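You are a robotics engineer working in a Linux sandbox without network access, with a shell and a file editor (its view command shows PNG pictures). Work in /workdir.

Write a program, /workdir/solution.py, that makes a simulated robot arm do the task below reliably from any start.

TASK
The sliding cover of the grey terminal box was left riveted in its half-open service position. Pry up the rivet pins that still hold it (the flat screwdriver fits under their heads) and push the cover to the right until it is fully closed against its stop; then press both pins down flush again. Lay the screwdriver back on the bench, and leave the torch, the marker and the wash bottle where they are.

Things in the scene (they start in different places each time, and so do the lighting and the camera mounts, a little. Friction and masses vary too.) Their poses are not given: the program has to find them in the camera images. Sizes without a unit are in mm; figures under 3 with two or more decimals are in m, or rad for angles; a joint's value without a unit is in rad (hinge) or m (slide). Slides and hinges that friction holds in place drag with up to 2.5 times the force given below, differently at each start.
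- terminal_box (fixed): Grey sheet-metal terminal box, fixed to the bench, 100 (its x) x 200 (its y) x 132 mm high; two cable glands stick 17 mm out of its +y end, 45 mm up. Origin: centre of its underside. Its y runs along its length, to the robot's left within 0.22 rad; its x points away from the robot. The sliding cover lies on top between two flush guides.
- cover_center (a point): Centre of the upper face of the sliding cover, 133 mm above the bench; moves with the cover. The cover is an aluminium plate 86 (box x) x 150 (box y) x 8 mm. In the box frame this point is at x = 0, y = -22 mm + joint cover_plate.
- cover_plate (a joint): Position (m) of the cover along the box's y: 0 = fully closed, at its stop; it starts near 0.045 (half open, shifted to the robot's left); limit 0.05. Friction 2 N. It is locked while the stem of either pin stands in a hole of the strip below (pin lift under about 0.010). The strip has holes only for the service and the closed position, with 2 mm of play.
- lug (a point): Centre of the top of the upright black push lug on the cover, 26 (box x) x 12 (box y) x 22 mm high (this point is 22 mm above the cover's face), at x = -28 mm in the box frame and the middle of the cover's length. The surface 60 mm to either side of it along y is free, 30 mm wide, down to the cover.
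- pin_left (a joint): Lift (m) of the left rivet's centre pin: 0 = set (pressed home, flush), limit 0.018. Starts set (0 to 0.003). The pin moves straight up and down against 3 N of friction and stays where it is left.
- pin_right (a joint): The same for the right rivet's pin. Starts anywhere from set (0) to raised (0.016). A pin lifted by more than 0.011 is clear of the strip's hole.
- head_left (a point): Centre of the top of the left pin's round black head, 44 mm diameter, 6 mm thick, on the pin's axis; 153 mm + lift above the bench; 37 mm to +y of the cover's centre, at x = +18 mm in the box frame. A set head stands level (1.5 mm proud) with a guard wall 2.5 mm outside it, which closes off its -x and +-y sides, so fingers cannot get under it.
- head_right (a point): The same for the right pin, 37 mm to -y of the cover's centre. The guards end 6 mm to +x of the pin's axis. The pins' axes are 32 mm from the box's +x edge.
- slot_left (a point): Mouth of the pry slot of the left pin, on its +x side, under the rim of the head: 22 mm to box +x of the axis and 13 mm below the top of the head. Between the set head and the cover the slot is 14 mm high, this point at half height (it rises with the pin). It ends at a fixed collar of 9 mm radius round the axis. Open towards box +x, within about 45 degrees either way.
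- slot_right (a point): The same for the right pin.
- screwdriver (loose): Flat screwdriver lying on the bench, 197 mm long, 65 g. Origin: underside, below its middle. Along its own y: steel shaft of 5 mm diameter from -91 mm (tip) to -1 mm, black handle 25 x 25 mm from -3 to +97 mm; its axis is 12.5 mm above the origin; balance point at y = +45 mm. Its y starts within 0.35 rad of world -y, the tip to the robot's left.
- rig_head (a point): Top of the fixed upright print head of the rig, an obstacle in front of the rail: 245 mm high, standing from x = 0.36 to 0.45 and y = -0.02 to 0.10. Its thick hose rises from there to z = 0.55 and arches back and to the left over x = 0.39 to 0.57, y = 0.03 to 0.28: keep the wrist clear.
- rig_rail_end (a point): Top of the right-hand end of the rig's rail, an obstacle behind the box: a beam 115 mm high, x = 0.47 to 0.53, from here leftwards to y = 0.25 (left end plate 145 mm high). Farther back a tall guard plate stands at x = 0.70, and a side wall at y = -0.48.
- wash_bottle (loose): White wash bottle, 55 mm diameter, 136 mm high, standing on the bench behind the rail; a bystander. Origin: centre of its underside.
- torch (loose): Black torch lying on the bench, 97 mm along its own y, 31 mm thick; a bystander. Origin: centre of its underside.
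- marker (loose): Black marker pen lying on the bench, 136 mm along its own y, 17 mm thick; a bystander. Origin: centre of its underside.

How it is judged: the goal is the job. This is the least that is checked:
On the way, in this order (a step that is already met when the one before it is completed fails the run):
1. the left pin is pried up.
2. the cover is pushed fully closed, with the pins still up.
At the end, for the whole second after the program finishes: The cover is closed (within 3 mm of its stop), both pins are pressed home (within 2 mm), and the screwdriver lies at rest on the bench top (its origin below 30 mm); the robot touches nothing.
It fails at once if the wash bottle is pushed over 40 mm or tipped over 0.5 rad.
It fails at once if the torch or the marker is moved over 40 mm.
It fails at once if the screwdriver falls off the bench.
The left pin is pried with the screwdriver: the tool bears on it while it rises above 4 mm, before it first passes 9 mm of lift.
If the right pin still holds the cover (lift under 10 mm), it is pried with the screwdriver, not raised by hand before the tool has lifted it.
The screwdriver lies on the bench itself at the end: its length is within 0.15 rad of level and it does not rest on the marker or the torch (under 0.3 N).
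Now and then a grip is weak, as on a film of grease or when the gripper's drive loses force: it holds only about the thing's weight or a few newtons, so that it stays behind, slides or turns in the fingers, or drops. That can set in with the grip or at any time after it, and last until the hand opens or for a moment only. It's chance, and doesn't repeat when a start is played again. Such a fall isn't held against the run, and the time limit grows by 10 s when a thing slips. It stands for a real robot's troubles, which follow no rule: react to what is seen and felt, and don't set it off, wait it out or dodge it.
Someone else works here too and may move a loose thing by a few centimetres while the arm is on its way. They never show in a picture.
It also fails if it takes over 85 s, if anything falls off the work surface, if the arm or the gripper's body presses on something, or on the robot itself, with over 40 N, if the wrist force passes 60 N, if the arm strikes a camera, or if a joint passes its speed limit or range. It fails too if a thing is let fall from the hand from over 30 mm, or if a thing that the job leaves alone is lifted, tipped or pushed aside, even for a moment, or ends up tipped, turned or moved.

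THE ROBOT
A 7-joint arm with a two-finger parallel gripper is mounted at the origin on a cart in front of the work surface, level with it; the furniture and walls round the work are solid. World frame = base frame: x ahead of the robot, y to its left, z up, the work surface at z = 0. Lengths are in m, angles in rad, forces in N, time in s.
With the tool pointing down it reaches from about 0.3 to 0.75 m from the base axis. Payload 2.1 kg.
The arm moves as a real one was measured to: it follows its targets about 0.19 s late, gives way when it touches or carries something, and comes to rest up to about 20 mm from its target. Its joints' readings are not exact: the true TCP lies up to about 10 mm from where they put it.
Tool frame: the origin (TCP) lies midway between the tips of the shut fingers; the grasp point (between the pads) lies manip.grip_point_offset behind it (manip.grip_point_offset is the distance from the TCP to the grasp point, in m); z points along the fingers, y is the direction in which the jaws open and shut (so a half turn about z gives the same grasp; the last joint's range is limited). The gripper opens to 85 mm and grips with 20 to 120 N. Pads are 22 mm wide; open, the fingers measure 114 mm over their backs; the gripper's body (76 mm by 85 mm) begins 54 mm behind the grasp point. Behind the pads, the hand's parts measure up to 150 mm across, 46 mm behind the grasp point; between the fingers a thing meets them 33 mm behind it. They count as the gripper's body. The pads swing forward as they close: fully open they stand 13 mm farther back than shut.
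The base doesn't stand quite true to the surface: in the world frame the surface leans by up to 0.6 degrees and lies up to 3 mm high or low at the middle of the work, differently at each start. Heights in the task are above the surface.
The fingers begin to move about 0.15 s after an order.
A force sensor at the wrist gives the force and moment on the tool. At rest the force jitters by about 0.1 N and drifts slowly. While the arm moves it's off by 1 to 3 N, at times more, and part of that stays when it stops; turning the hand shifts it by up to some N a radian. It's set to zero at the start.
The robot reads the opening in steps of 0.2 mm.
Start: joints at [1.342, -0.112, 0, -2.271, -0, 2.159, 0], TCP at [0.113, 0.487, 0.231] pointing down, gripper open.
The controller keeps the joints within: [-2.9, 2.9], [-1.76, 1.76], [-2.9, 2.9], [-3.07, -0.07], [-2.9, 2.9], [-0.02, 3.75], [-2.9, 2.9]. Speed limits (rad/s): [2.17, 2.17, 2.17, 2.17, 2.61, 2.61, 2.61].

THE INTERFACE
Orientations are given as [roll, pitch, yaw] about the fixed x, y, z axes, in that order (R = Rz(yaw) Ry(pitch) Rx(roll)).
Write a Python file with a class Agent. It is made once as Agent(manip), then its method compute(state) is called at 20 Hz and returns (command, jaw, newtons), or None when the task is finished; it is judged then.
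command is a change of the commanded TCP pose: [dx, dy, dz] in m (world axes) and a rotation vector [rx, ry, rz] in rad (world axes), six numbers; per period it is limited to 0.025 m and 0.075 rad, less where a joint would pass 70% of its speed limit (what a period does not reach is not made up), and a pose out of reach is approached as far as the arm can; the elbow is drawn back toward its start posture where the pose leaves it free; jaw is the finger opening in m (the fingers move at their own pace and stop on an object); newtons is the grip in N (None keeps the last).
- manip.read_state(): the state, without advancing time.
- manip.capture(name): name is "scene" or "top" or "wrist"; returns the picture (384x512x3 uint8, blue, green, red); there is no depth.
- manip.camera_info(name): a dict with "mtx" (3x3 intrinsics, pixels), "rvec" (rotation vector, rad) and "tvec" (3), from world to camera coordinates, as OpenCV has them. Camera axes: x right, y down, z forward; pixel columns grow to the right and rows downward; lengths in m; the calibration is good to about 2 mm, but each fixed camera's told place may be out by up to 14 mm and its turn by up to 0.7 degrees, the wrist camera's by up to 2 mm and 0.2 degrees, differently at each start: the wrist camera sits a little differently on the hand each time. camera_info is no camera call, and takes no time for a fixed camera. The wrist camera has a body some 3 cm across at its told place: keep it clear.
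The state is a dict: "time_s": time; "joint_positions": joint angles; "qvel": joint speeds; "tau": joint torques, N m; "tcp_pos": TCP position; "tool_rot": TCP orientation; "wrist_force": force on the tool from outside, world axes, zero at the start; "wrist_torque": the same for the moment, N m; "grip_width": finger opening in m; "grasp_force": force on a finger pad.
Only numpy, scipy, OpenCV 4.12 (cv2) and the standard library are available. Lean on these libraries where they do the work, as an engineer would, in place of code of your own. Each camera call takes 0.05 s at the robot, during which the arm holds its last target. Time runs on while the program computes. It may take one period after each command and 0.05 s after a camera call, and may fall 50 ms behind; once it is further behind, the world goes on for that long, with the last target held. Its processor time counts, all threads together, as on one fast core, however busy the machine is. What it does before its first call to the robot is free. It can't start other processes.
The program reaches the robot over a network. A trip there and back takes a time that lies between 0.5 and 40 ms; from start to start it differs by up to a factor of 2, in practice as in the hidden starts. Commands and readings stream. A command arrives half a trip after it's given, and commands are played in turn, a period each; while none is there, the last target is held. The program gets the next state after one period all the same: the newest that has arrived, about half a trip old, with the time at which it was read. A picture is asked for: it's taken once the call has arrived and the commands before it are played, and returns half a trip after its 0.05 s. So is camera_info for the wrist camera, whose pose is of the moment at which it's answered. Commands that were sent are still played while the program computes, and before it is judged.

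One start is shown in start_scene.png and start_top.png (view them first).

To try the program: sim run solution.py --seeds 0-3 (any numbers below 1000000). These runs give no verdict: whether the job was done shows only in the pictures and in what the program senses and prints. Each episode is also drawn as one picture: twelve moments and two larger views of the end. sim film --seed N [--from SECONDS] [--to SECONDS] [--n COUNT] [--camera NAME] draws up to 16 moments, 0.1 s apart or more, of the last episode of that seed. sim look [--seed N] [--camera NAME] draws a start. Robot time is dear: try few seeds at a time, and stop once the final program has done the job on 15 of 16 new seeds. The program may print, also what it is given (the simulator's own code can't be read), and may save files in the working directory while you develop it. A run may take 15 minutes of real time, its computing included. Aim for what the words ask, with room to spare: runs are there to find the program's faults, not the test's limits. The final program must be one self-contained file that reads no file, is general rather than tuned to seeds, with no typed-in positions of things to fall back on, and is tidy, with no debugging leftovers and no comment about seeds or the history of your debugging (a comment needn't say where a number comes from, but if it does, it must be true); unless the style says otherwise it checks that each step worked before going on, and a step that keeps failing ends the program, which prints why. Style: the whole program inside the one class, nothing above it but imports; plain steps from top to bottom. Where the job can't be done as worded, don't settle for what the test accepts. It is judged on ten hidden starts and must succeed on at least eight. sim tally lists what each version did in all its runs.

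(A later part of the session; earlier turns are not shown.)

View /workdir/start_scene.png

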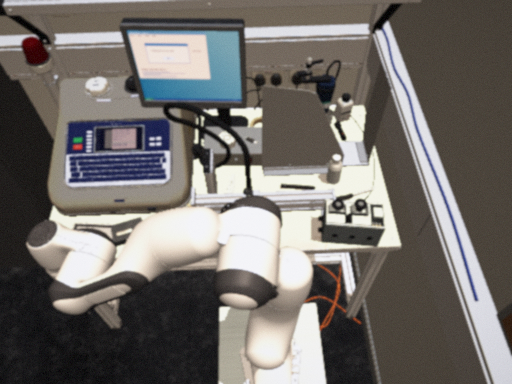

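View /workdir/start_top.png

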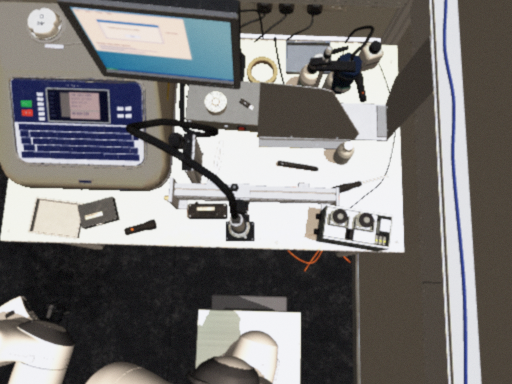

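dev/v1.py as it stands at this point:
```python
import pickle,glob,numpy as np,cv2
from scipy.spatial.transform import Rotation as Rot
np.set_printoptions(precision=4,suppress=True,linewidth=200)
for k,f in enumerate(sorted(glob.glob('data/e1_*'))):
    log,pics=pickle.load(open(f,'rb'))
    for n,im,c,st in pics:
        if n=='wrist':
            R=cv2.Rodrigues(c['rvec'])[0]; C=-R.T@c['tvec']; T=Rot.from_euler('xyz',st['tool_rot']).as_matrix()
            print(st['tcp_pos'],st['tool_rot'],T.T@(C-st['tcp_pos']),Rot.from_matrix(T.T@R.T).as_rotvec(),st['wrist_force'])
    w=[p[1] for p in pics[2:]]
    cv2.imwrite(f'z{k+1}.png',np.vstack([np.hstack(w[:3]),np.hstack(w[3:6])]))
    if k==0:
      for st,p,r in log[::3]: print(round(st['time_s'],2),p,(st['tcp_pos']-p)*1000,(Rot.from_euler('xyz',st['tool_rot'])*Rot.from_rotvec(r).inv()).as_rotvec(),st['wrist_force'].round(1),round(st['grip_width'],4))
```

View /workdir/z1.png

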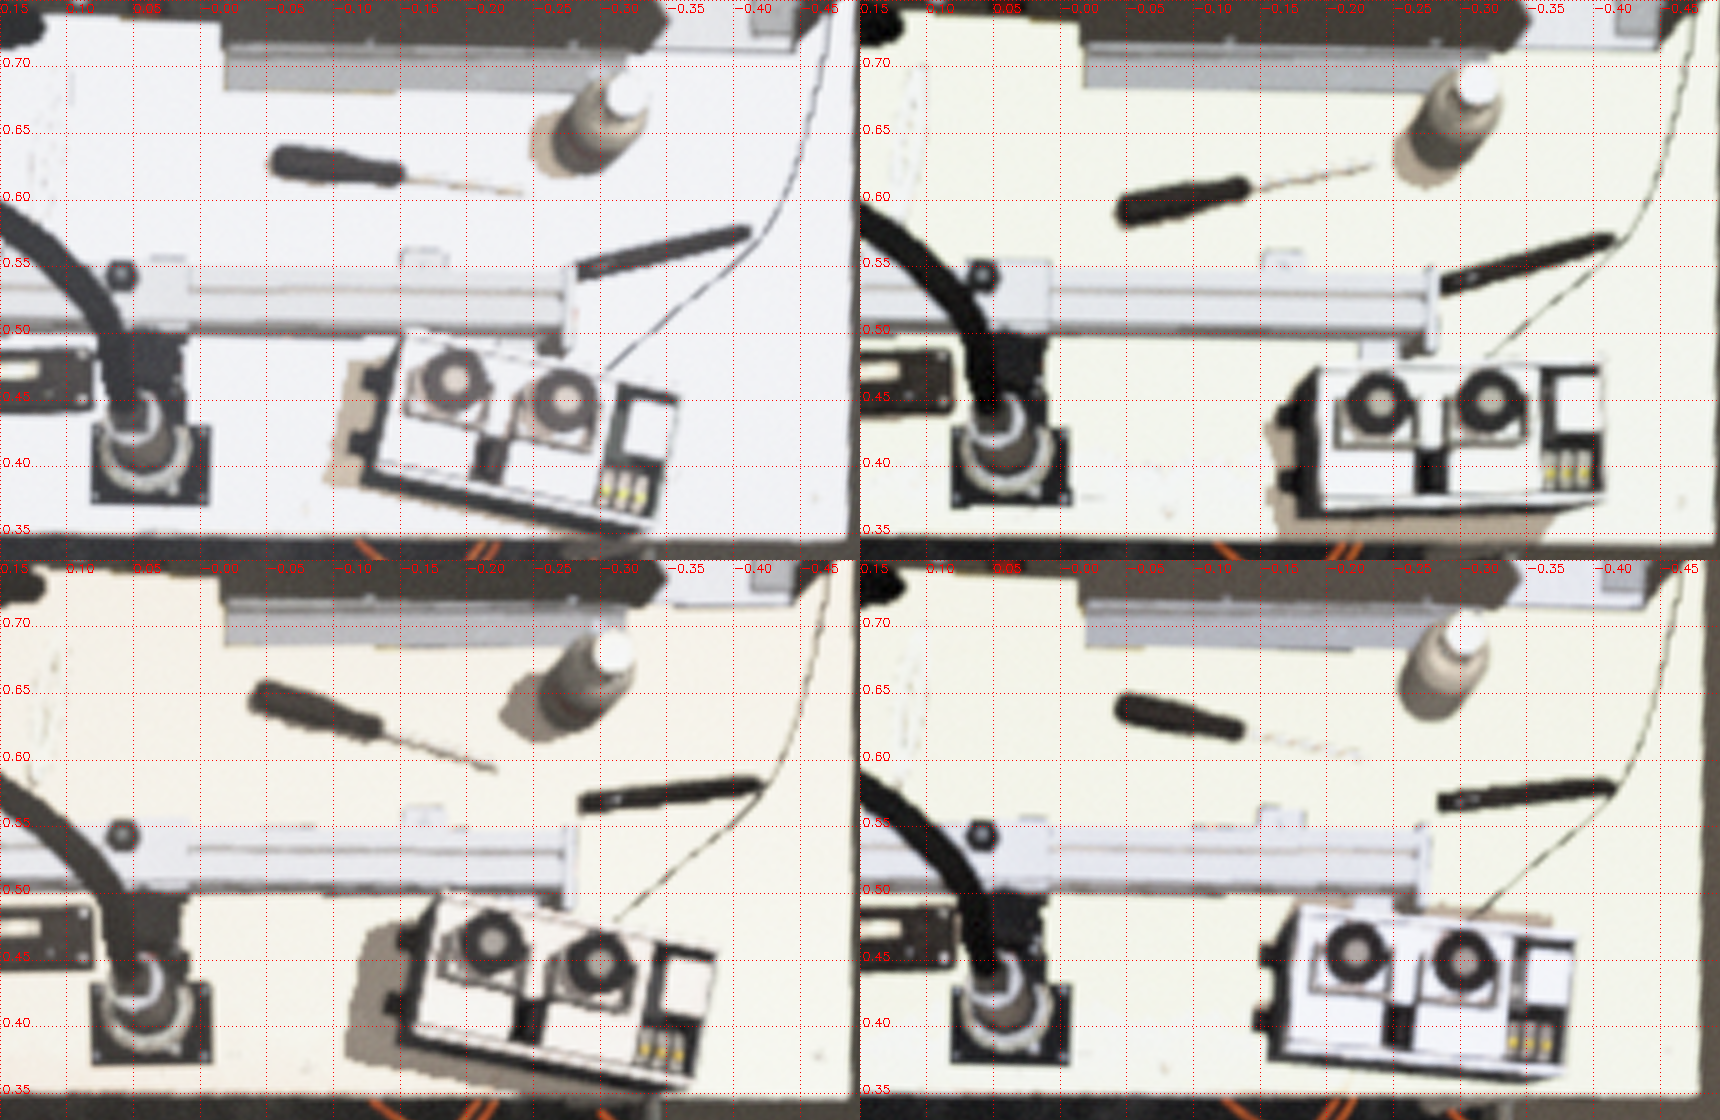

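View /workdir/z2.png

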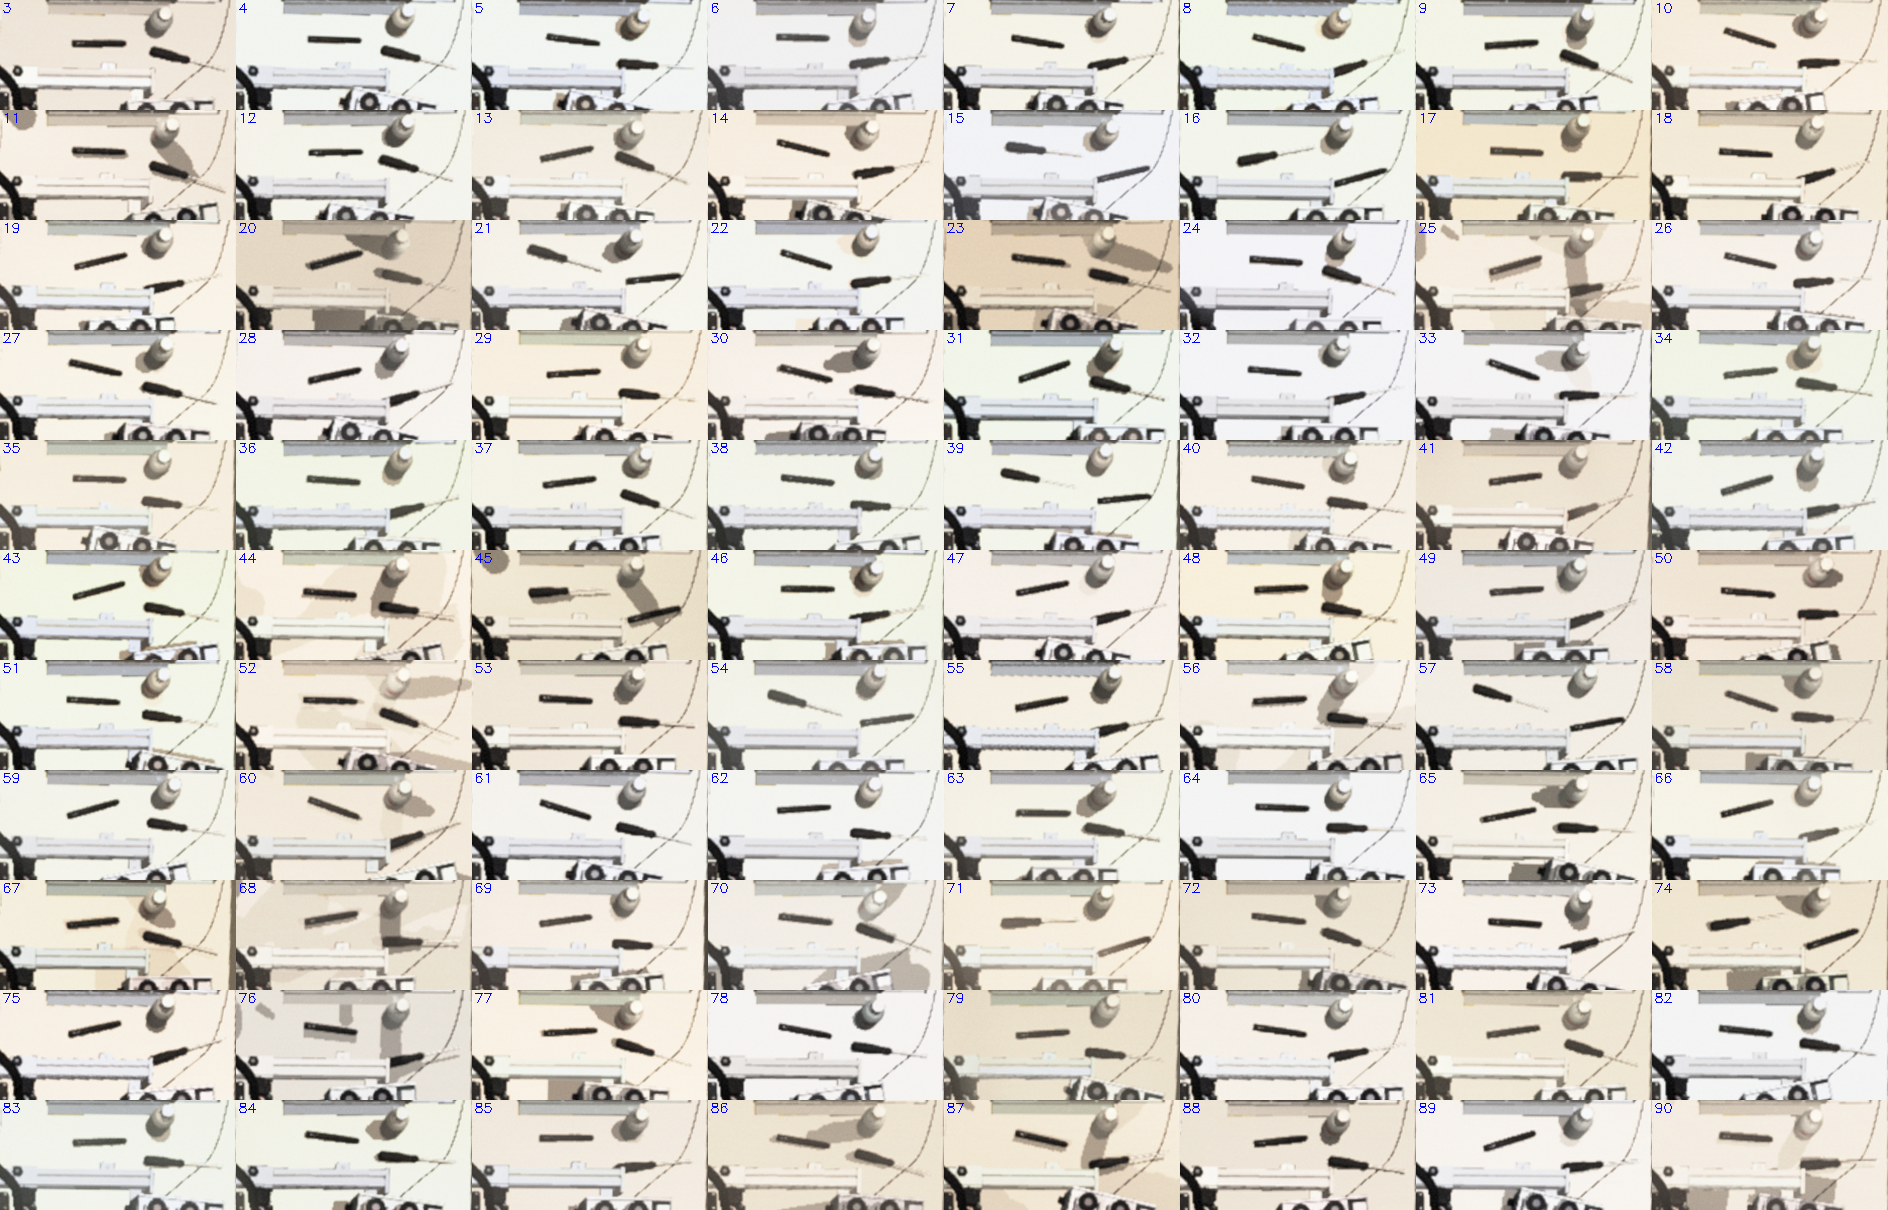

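```bash
cd /workdir; cat > dev/e2.py <<'E'
import numpy as np, cv2, pickle, time
from scipy.spatial.transform import Rotation as Rot
class Agent:
    def __init__(s,m):
        s.m=m; s.g=None; s.log=[]; s.pics=[]
    def compute(s,st):
        s.st=st
        s.mp=st['tcp_pos']; s.mR=Rot.from_euler('xyz',st['tool_rot'])
        if s.g is None:
            s.p=s.mp.copy(); s.R=s.mR; s.jaw=0.085; s.g=s.run(); s.cp=s.p.copy(); s.cR=s.R; s.bias=np.zeros(6); s.hist=[(s.p,s.R)]*2; s.ep,s.eR=s.p.copy(),s.R
        s.log.append((st,s.p.copy(),s.R.as_rotvec(),s.ep.copy(),s.bias.copy()))
        r=next(s.g,None)
        if r is None:
            pickle.dump((s.log,s.pics),open(f'/workdir/data/e2_{int(time.time()*1000)}.pkl','wb'))
        return r
    def step(s,p,R):
        s.p=np.array(p); s.R=R
        s.hist.append((s.p,R)); dp,dR=s.hist.pop(0)
        s.ep=s.ep+0.35*(dp-s.ep); s.eR=Rot.from_rotvec(0.35*(dR*s.eR.inv()).as_rotvec())*s.eR
        e=np.r_[s.ep-s.mp,(s.eR*s.mR.inv()).as_rotvec()]
        lim=np.array([.004]*3+[.015]*3)
        e=np.clip(e,-lim,lim)
        s.bias+=0.2*e
        o=s.bias+1.0*e
        cp=s.p+o[:3]; cR=Rot.from_rotvec(o[3:])*R
        c=np.r_[cp-s.cp,(cR*s.cR.inv()).as_rotvec()]; s.cp,s.cR=cp,cR
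        return c,s.jaw,40
    def move(s,p,yaw,T):
        p0,R0=s.p.copy(),s.R; R1=Rot.from_euler('xyz',[np.pi,0,yaw]); w=(R1*R0.inv()).as_rotvec(); n=int(T*20)
        for i in range(1,n+1):
            u=i/n; u=u*u*(3-2*u)
            yield s.step(p0+u*(np.array(p)-p0),Rot.from_rotvec(w*u)*R0)
    def wait(s,T):
        for i in range(int(T*20)): yield s.step(s.p,s.R)
    def pic(s,n='wrist'):
        s.pics.append((n,s.m.capture(n),s.m.camera_info(n),s.m.read_state()))
    def run(s):
        s.pic('top')
        yield from s.move([0.29,0.1,0.40],0.7,1.7)
        yield from s.move([0.3,-0.1,0.40],0.3,0.9)
        yield from s.move([0.52,-0.30,0.30],0,1.4)
        yield from s.wait(.8); s.pic()
        yield from s.move([0.49,-0.26,0.22],0,.8)
        yield from s.wait(.8); s.pic()
        yield from s.move([0.43,-0.26,0.22],0,.6)
        yield from s.wait(.8); s.pic()
        yield from s.move([0.44,-0.26,0.22],0,.4)
        yield from s.wait(1.)
        yield from s.move([0.44,-0.26,0.21],0,.4)
        yield from s.wait(1.)
        s.jaw=0.045
        yield from s.move([0.575,-0.29,0.19],1.57,1.6)
        yield from s.wait(.8); s.pic()
E
sim run dev/e2.py --seeds 20,45,68,87
cat > dev/v1.py <<'E'
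import pickle,glob,numpy as np,cv2
from scipy.spatial.transform import Rotation as Rot
np.set_printoptions(precision=1,suppress=True,linewidth=200)
rows=[]
for k,f in enumerate(sorted(glob.glob('data/e2_*'))):
    log,pics=pickle.load(open(f,'rb'))
    rows.append(np.hstack([p[1] for p in pics[1:]]))
    if k==0:
      for st,p,r,ep,b in log[60::2]: print(round(st['time_s'],2),p*1000,(st['tcp_pos']-p)*1000,(st['tcp_pos']-ep)*1000,1000*(Rot.from_euler('xyz',st['tool_rot'])*Rot.from_rotvec(r).inv()).as_rotvec(),b*1000)
cv2.imwrite('z1.png',np.vstack(rows))
E
python3 dev/v1.py
```

View /workdir/z1.png

```text
seed 20: ran (14.86 s)
  peaks (forces smoothed over 0.04 s; joint_speed as a share of its limit): {'wrist_N': 2.66, 'joint_speed': 0.53}; upsets: ['screwdriver was moved 26 mm at 5.6 s']
seed 45: ran (14.92 s)
  peaks (forces smoothed over 0.04 s; joint_speed as a share of its limit): {'wrist_N': 2.62, 'joint_speed': 0.53}
seed 68: ran (14.84 s)
  peaks (forces smoothed over 0.04 s; joint_speed as a share of its limit): {'wrist_N': 2.67, 'joint_speed': 0.53}; upsets: ['screwdriver was moved 26 mm at 11.8 s']
seed 87: ran (14.92 s)
  peaks (forces smoothed over 0.04 s; joint_speed as a share of its limit): {'wrist_N': 2.62, 'joint_speed': 0.53}; upsets: ['screwdriver was moved 30 mm at 5.5 s']
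seed 20 drawn, picture: /workdir/pics/film_7_20.png
seed 45 drawn, picture: /workdir/pics/film_7_45.png
seed 68 drawn, picture: /workdir/pics/film_7_68.png
seed 87 drawn, picture: /workdir/pics/film_7_87.png
4 run
3.07 [ 343.6 -139.7  380.2] [-39.4  20.8  15.6] [-11.8  -5.2   3. ] [-22.4 -14.   33.2] [  2.6 -13.7  -1.9 -17.4   6.3  -7.9]
3.17 [ 364.1 -158.3  370.8] [-46.   33.2  16.9] [-11.7   1.6   1.3] [-17.9  -9.6  52. ] [  4.2 -14.6  -3.5 -11.4  11.6 -10.6]
3.27 [ 386.6 -178.7  360.6] [-50.8  40.3  17.6] [-11.4   4.3  -0.3] [-8.2 -6.2 57. ] [  5.8 -16.2  -5.1  -5.8  15.1 -16.6]
3.37 [ 410. -200.  350.] [-53.4  40.4  17.8] [-10.8   1.6  -1.6] [ 3.  -5.8 50.1] [  7.4 -17.8  -6.7  -3.7  17.6 -22.1]
3.47 [ 433.4 -221.3  339.4] [-54.4  37.7  17.2] [-10.3  -2.4  -2.8] [10.3 -5.9 40.2] [  9.  -19.4  -7.9  -5.9  19.9 -23.6]
3.57 [ 455.9 -241.7  329.2] [-53.4  34.1  16.1] [-9.7 -5.7 -3.8] [ 7.5 -3.4 34.3] [ 10.6 -21.   -8.7 -10.   22.  -21. ]
3.67 [ 476.4 -260.3  319.8] [-49.9  30.5  14.6] [-8.4 -7.3 -4.3] [-0.6  2.1 34.3] [ 12.2 -22.6  -9.2 -12.3  22.8 -17.2]
3.77 [ 494.  -276.4  311.8] [-43.4  26.3  12.3] [-5.9 -7.8 -4.7] [-5.   7.7 34.7] [ 13.8 -23.5  -9.4 -11.4  21.4 -14.8]
3.87 [ 507.8 -288.9  305.5] [-34.1  20.    8.7] [-2.6 -8.6 -5.7] [-2.8 11.2 28.6] [ 15.4 -24.   -9.3  -9.4  17.9 -14. ]
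3.97 [ 516.8 -297.1  301.5] [-22.8  10.3   3.4] [  0.9 -11.3  -7.4] [ 0.7 12.6 14.9] [ 17.  -23.3  -8.4  -8.6  13.3 -12.6]
4.07 [ 520. -300.  300.] [-9.1 -2.4 -3.1] [  5.  -15.2  -9.5] [-1.2 12.9 -1.5] [ 18.4 -21.7  -6.8  -8.8   8.2  -8.7]
4.17 [ 520. -300.  300.] [  4.2 -12.   -8.5] [ 10.3 -17.5 -11.3] [ -7.5  12.9 -11. ] [ 17.5 -20.1  -5.2  -7.7   3.   -2.8]
4.27 [ 520. -300.  300.] [ 12.  -15.2 -10.8] [ 14.6 -17.5 -12. ] [-12.5  12.8  -8.5] [ 15.9 -18.5  -3.6  -4.1  -2.1   3.1]
4.37 [ 520. -300.  300.] [ 13.3 -15.1 -10.5] [ 14.4 -16.1 -11. ] [-10.8  10.3  -2.7] [ 14.3 -16.9  -2.    0.8  -7.1   6.6]
4.47 [ 520. -300.  300.] [ 13.1 -15.8  -8.5] [ 13.6 -16.2  -8.7] [-6.5  3.8  0.2] [ 12.7 -15.3  -0.4   4.7 -10.6   7.6]
4.57 [ 520. -300.  300.] [ 12.7 -16.9  -5.4] [ 12.9 -17.1  -5.5] [-4.  -3.4 -1.7] [ 11.1 -13.7   1.2   7.  -11.4   7.8]
4.67 [ 520. -300.  300.] [ 12.8 -17.   -2.3] [ 12.9 -17.1  -2.4] [ -2.5 -10.1  -2. ] [  9.5 -12.1   2.8   8.5  -9.3   8.7]
4.77 [ 520. -300.  300.] [ 13.4 -15.4  -0.1] [ 13.4 -15.5  -0.1] [ -0.  -14.3   0.3] [  7.9 -10.5   3.5   9.3  -4.7   9.3]
4.87 [ 520. -300.  300.] [ 13.2 -12.3   0.8] [ 13.2 -12.4   0.8] [  5.5 -12.6   4.1] [ 6.3 -8.9  3.4  8.8  0.9  8.9]
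5.08 [ 518.7 -298.3  296.6] [13.9 -9.9  3. ] [12.6 -8.2 -0.5] [ 8.9 -3.4 14.1] [ 4.7 -7.3  3.3  5.9  4.4  5.6]
5.18 [ 515.3 -293.8  287.5] [ 16.9 -14.1  11.4] [12.7 -8.5  0.3] [ 7.3 -0.4 15.5] [ 3.1 -5.7  3.2  2.5  5.6 -0.2]
5.28 [ 510.5 -287.3  274.7] [ 18.2 -18.1  21.1] [11.2 -8.8  2.4] [7.7 8.8 7.6] [ 1.5 -4.1  1.9 -0.4  5.  -5.7]
5.38 [ 505. -280.  260.] [ 19.  -20.4  28.3] [10.  -8.3  4.2] [ 9.2 15.2 -0.7] [-0.1 -2.5  0.3 -3.7  0.5 -7.8]
5.48 [ 499.5 -272.7  245.3] [ 20.5 -21.6  29.5] [10.6 -8.3  2.9] [ 6.4 10.2 -3.3] [-1.7 -0.9 -1.3 -7.2 -5.2 -7.1]
5.58 [ 494.7 -266.2  232.5] [ 19.9 -20.4  24.6] [10.2 -7.5 -1.1] [ 2.3  2.4 -0.2] [-3.3  0.7 -2.9 -9.3 -8.5 -5.9]
5.68 [ 491.3 -261.7  223.4] [ 15.4 -15.4  15.4] [ 7.5 -4.7 -5.8] [2.  0.4 4.2] [ -4.9   2.3  -4.3 -10.1  -9.   -6.3]
5.78 [ 490. -260.  220.] [ 8.2 -7.1  3. ] [  3.2  -0.4 -10.3] [5.1 4.5 5.6] [ -6.5   3.9  -3.8 -11.2  -9.5  -8.3]
5.88 [ 490. -260.  220.] [ 1.2  1.1 -7.6] [ -1.    4.1 -13.4] [7.5 9.9 3.7] [ -7.7   4.3  -2.2 -13.5 -11.9 -10.4]
5.98 [ 490. -260.  220.] [-3.1  5.7 -9.8] [ -4.    6.9 -12.3] [ 6.3 10.5  1.4] [ -7.2   2.9  -0.6 -16.5 -16.2 -11.6]
6.08 [ 490. -260.  220.] [-3.7  5.2 -5.9] [-4.1  5.7 -7. ] [ 2.4  0.9 -0.2] [ -5.7   1.3   1.  -18.7 -19.6 -12.1]
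6.18 [ 490. -260.  220.] [-3.   2.1 -1.4] [-3.2  2.4 -1.9] [ -1.4 -10.2  -4.9] [ -4.2  -0.3   2.5 -19.2 -18.7 -11.5]
6.28 [ 490. -260.  220.] [-3.2  0.2  0.5] [-3.3  0.3  0.4] [ -2.6 -14.1  -8.3] [ -2.9  -0.9   3.  -18.5 -14.1  -9.2]
6.38 [ 490. -260.  220.] [-2.5 -0.2  1.4] [-2.6 -0.2  1.3] [ -3.4 -15.7  -8.1] [ -1.7  -1.    2.7 -17.4  -8.3  -5.7]
6.48 [ 490. -260.  220.] [-1.5  1.3  1.3] [-1.5  1.4  1.3] [ -4.1 -15.4  -3.8] [ -0.8  -1.    2.1 -15.9  -2.3  -2.9]
6.58 [ 490. -260.  220.] [-0.1  3.3  0.4] [-0.1  3.3  0.4] [ -4.3 -13.6   1.6] [ -0.3  -1.7   1.7 -14.2   3.6  -1.9]
6.81 [ 485.6 -260.   220. ] [ 5.6  1.4 -2.1] [ 1.2  1.4 -2.1] [-3.8 -7.4  0.8] [ -0.5  -2.9   1.9 -12.6   8.1  -2.8]
6.91 [ 474.4 -260.   220. ] [16.1 -0.7 -2.5] [ 2.4 -0.7 -2.5] [-3.5 -5.2 -2.7] [ -1.4  -3.3   2.8 -11.1  10.9  -2.7]
7.01 [ 460. -260.  220.] [28.  -3.2 -2.7] [ 6.3 -3.2 -2.7] [-3.2 -1.2 -6.9] [-3.  -2.8  3.9 -9.7 12.7 -1.3]
7.11 [ 445.6 -260.   220. ] [36.7 -6.  -2.5] [11.4 -6.  -2.5] [ -3.5   5.2 -11.8] [-4.6 -1.3  4.9 -8.4 12.5  2. ]
7.21 [ 434.4 -260.   220. ] [36.8 -7.  -2.1] [13.4 -7.  -2.1] [ -2.5   9.8 -13.3] [-6.2  0.3  5.9 -7.   9.9  7. ]
7.31 [ 430. -260.  220.] [26.3 -5.4 -0.7] [10.9 -5.4 -0.7] [ 2.2 11.9 -9. ] [-7.8  1.9  6.6 -6.4  5.7 12. ]
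7.41 [ 430. -260.  220.] [11.3 -2.8  2. ] [ 4.5 -2.8  2. ] [ 7.8  9.9 -3. ] [-9.4  3.5  6.6 -7.8  1.  15. ]
7.51 [ 430. -260.  220.] [-0.6  0.7  4.7] [-3.5  0.7  4.7] [11.   6.8 -0.8] [-10.6   4.3   5.6 -11.4  -2.6  15.9]
7.61 [ 430. -260.  220.] [-7.6  4.4  5.8] [-8.8  4.4  5.8] [9.1 4.  1.9] [ -9.3   3.6   4.  -15.7  -5.1  16. ]
7.71 [ 430. -260.  220.] [-8.7  6.   4.5] [-9.2  6.   4.5] [ 3.1 -0.9  7.1] [ -7.7   2.    2.4 -18.8  -6.2  14.7]
7.81 [ 430. -260.  220.] [-7.   5.8  2.8] [-7.2  5.8  2.8] [-1.4 -4.2 10. ] [ -6.1   0.4   0.8 -19.5  -5.4  11.5]
7.91 [ 430. -260.  220.] [-6.7  4.9  0.5] [-6.8  4.9  0.5] [-2.1 -2.9  8.9] [ -4.5  -1.2  -0.1 -18.8  -3.7   7.5]
8.01 [ 430. -260.  220.] [-7.5  3.6 -2.1] [-7.6  3.6 -2.1] [-0.9  1.5  6. ] [ -2.9  -2.8   0.  -18.1  -3.    4.2]
8.11 [ 430. -260.  220.] [-7.1  1.4 -2.9] [-7.1  1.4 -2.9] [-1.2  3.1  3. ] [ -1.3  -4.    1.  -17.7  -3.9   2.1]
8.32 [ 431.6 -260.   220. ] [-4.3 -2.5  1. ] [-2.8 -2.5  1. ] [-7.3 -4.   1.1] [  0.2  -3.9   1.6 -16.3  -4.1   1.4]
8.43 [ 435. -260.  220.] [-6.4 -2.5  2.2] [-2.1 -2.5  2.2] [-8.9 -6.2  2.5] [  1.3  -2.9   1.1 -13.2  -2.2   0.8]
8.53 [ 438.4 -260.   220. ] [-8.3 -0.6  1.7] [-2.6 -0.6  1.7] [-9.1 -5.1  7.6] [ 2.6 -2.   0.2 -9.6  0.2 -0.6]
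8.62 [ 440. -260.  220.] [-7.1  1.6 -0. ] [-2.8  1.6 -0. ] [-8.5 -2.  13.8] [ 4.2 -2.  -0.3 -6.   2.  -4.3]
8.72 [ 440. -260.  220.] [-2.6  2.4 -1.7] [-0.7  2.4 -1.7] [-6.8 -0.7 13.6] [  5.6  -2.8  -0.2  -2.7   2.6 -10. ]
8.82 [ 440. -260.  220.] [ 2.   0.6 -2.5] [ 2.9  0.6 -2.5] [-5.4 -1.8  7.5] [  5.8  -3.7   0.6  -0.2   2.9 -14.9]
8.93 [ 440. -260.  220.] [ 4.6 -2.9 -2.4] [ 5.  -2.9 -2.4] [-5.1 -3.8  0.7] [  4.5  -3.6   1.6   1.9   3.9 -17.2]
9.03 [ 440. -260.  220.] [ 4.1 -5.9 -2.1] [ 4.3 -5.9 -2.1] [-5.6 -4.6 -5. ] [  2.9  -2.2   2.5   4.    5.5 -16.8]
9.12 [ 440. -260.  220.] [ 2.7 -6.2 -2.4] [ 2.8 -6.2 -2.4] [-3.7 -1.3 -6.9] [  1.4  -0.6   3.4   6.1   7.1 -14.5]
9.22 [ 440. -260.  220.] [ 2.2 -4.1 -2.7] [ 2.2 -4.1 -2.7] [-1.3  3.3 -3.9] [  0.4   1.    4.4   7.4   7.2 -12. ]
9.32 [ 440. -260.  220.] [ 2.8 -1.8 -2.2] [ 2.8 -1.8 -2.2] [-0.6  4.7  0.6] [ -0.6   2.4   5.4   7.8   5.6 -10.9]
9.43 [ 440. -260.  220.] [ 4.  -0.2 -0.8] [ 4.  -0.2 -0.8] [-1.3  2.1  3.6] [ -1.8   2.9   6.2   8.    3.9 -11.5]
9.53 [ 440. -260.  220.] [ 4.4 -0.2  1.2] [ 4.4 -0.2  1.2] [-2.2 -1.4  3.1] [ -3.4   2.9   6.3   8.7   3.4 -12.9]
9.62 [ 440. -260.  220.] [ 3.2 -1.7  2.5] [ 3.2 -1.7  2.5] [-2.4 -2.5 -0.9] [ -5.    3.2   5.7   9.6   4.2 -13.9]
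9.72 [ 440.  -260.   218.4] [ 1.  -3.3  3.7] [ 1.  -3.3  2.2] [-1.4 -1.1 -5.7] [ -6.1   4.    4.6  10.4   5.1 -13. ]
9.82 [ 440. -260.  215.] [-1.1 -3.1  5.2] [-1.1 -3.1  0.9] [ 0.7  2.7 -7.5] [ -6.2   5.4   3.8  10.8   5.2 -10.4]
9.93 [ 440.  -260.   211.6] [-2.4 -0.3  6.1] [-2.4 -0.3  0.4] [ 3.8  7.5 -4.4] [-5.6  6.4  3.1 10.3  3.6 -7.6]
10.03 [ 440. -260.  210.] [-2.9  3.7  5.2] [-2.9  3.7  0.8] [ 7.  12.2  1. ] [-4.6  6.1  2.3  8.4  0.1 -6.4]
10.12 [ 440. -260.  210.] [-3.2  6.2  3.2] [-3.2  6.2  1.3] [ 8.5 14.5  4.6] [-3.4  4.6  1.5  5.4 -5.1 -7.2]
10.22 [ 440. -260.  210.] [-2.6  5.   2. ] [-2.6  5.   1.2] [5.2 8.6 2.9] [ -2.2   3.    0.7   2.2 -10.5  -9. ]
10.32 [ 440. -260.  210.] [-2.1  1.9  1.4] [-2.1  1.9  1.1] [ 0.5  0.6 -1.9] [ -1.3   1.5   0.2   0.6 -13.1  -9.7]
10.43 [ 440. -260.  210.] [-2.5 -0.4  1.1] [-2.5 -0.4  0.9] [-1.1 -2.1 -6.1] [ -0.4   1.   -0.3   0.7 -12.9  -8.5]
10.53 [ 440. -260.  210.] [-3.  -1.1  0.5] [-3.  -1.1  0.5] [-0.6 -1.1 -7.8] [  0.7   1.3  -0.6   1.1 -12.1  -5.8]
10.62 [ 440. -260.  210.] [-2.5  0.2 -0.2] [-2.5  0.2 -0.3] [-0.1  0.3 -5. ] [  1.8   1.7  -0.8   1.2 -11.9  -2.9]
10.72 [ 440. -260.  210.] [-1.3  2.4 -0.9] [-1.3  2.4 -0.9] [ 0.4  1.6 -0.1] [  2.7   1.4  -0.6   1.2 -12.1  -1.4]
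10.82 [ 440. -260.  210.] [-0.5  3.9 -1.1] [-0.5  3.9 -1.1] [0.5 1.9 2.9] [  3.2   0.2  -0.2   1.1 -12.8  -1.7]
10.93 [ 440. -260.  210.] [-0.8  3.4 -1.1] [-0.8  3.4 -1.1] [0.6 1.9 1.7] [  3.4  -1.3   0.2   0.8 -13.6  -2.9]
11.03 [ 440. -260.  210.] [-1.9  1.2 -0.9] [-1.9  1.2 -0.9] [ 0.4  1.5 -3.1] [  3.8  -2.5   0.6   0.6 -14.3  -3.1]
11.12 [ 441.5 -260.3  209.8] [-4.2 -0.9 -0.1] [-2.7 -1.2 -0.3] [ -0.3   0.4 -25.5] [  4.7  -2.7   0.9   0.5 -14.8  -1.4]
11.22 [ 445.8 -261.3  209.1] [-8.1 -0.8  1.3] [-2.9 -2.   0.5] [ -1.1  -1.1 -74.8] [  5.9  -2.1   1.    0.7 -14.8   3.5]
11.32 [ 452.5 -262.8  208.2] [-12.4   1.7   2.8] [-3.  -0.4  1.4] [  -2.    -2.4 -128.5] [  7.4  -1.6   0.6   1.2 -14.3   9.5]
11.43 [ 461.1 -264.7  206.9] [-16.2   5.3   4.1] [-2.8  2.3  2.1] [  -2.1   -3.7 -175.1] [  9.   -1.9  -0.2   2.1 -13.2  15.5]
11.53 [ 471.3 -267.   205.4] [-19.2   7.5   4.6] [-2.3  3.7  2.1] [  -1.6   -4.8 -215.7] [ 10.6  -3.3  -1.2   3.  -11.7  21.5]
11.62 [ 482.7 -269.5  203.7] [-21.5   6.9   4.4] [-1.7  2.5  1.4] [  -1.2   -5.8 -248. ] [12.2 -4.9 -2.3  3.8 -9.7 27.5]
11.72 [ 494.9 -272.2  201.9] [-22.3   4.2   3.3] [-0.5 -0.7  0. ] [  -1.7   -6.8 -271.3] [13.8 -6.  -3.   4.5 -7.4 33.5]
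11.82 [ 507.5 -275.   200. ] [-21.4   1.7   1.7] [ 1.8 -3.5 -1.7] [  -3.3   -8.5 -284.8] [15.4 -5.9 -3.2  5.6 -4.6 39.5]
11.93 [ 520.1 -277.8  198.1] [-18.6   1.2   0.1] [ 5.3 -4.1 -3.4] [  -4.2  -11.3 -288.9] [16.8 -4.9 -2.7  7.4 -1.1 45.5]
12.03 [ 532.3 -280.5  196.3] [-15.6   3.8  -0.6] [ 8.1 -1.5 -4.2] [  -1.2   -8.6 -283.9] [16.8 -4.  -1.6  9.4  3.1 51.5]
12.12 [ 543.7 -283.   194.6] [-13.4   7.5  -0.1] [ 9.4  2.5 -3.4] [   4.7   -2.1 -268. ] [15.9 -4.4 -0.3  9.6  5.9 57.5]
12.22 [ 553.9 -285.3  193.1] [-11.9   9.    1.6] [ 9.2  4.3 -1.6] [   9.9    1.  -241.2] [14.5 -5.9  0.5  7.2  6.5 63.5]
12.32 [ 562.5 -287.2  191.8] [-10.5   6.4   3. ] [8.2 2.2 0.2] [  11.7   -2.5 -204.7] [13.1 -7.5  0.6  2.9  6.7 69.5]
12.43 [ 569.2 -288.7  190.9] [-9.2  1.1  2.8] [ 6.3 -2.3  0.5] [   7.2   -6.4 -158. ] [12.  -8.4  0.2 -1.3  8.5 75.5]
12.53 [ 573.5 -289.7  190.2] [-7.2 -3.1  0.6] [ 4.4 -5.7 -1.1] [   1.3   -4.6 -100.8] [11.3 -7.5 -0.2 -3.4 11.1 81.5]
12.62 [ 575. -290.  190.] [-2.6 -3.5 -2.5] [ 4.2 -5.  -3.5] [  0.    1.6 -32.8] [10.9 -5.9  0.3 -3.6 12.4 81.5]
12.72 [ 575. -290.  190.] [ 3.5 -0.5 -4.7] [ 6.4 -1.1 -5.2] [ 4.2  5.4 21.4] [ 9.9 -4.5  1.7 -3.9 11.3 75.5]
12.82 [ 575. -290.  190.] [ 7.5  1.5 -4.5] [ 8.7  1.2 -4.7] [ 6.2  3.9 35.2] [ 8.3 -4.4  3.3 -6.   9.2 69.5]
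12.93 [ 575. -290.  190.] [ 8.6  0.9 -3. ] [ 9.1  0.8 -3.1] [ 4.9  1.  35.5] [ 6.7 -4.9  4.9 -8.4  7.9 63.5]
13.03 [ 575. -290.  190.] [ 8.7 -0.4 -2.1] [ 8.9 -0.5 -2.1] [ 3.5 -0.4 33.9] [  5.1  -5.2   6.  -10.2   7.7  57.5]
13.12 [ 575. -290.  190.] [ 8.1 -2.2 -1.3] [ 8.2 -2.2 -1.4] [ 2.  -1.  31.3] [  3.5  -4.8   6.8 -11.4   7.9  51.5]
13.22 [ 575. -290.  190.] [ 7.5 -3.4 -0.7] [ 7.6 -3.4 -0.7] [ 0.9 -1.2 29.5] [  1.9  -3.8   7.3 -12.1   8.3  45.5]
13.32 [ 575. -290.  190.] [ 7.2 -3.6 -0.2] [ 7.2 -3.6 -0.2] [ 0.9 -0.8 29. ] [  0.3  -2.4   7.5 -12.5   8.8  39.5]
13.43 [ 575. -290.  190.] [ 6.9 -3.3  0.3] [ 6.9 -3.3  0.3] [ 1.2  0.  29.2] [ -1.3  -1.    7.6 -12.8   9.   33.5]
```

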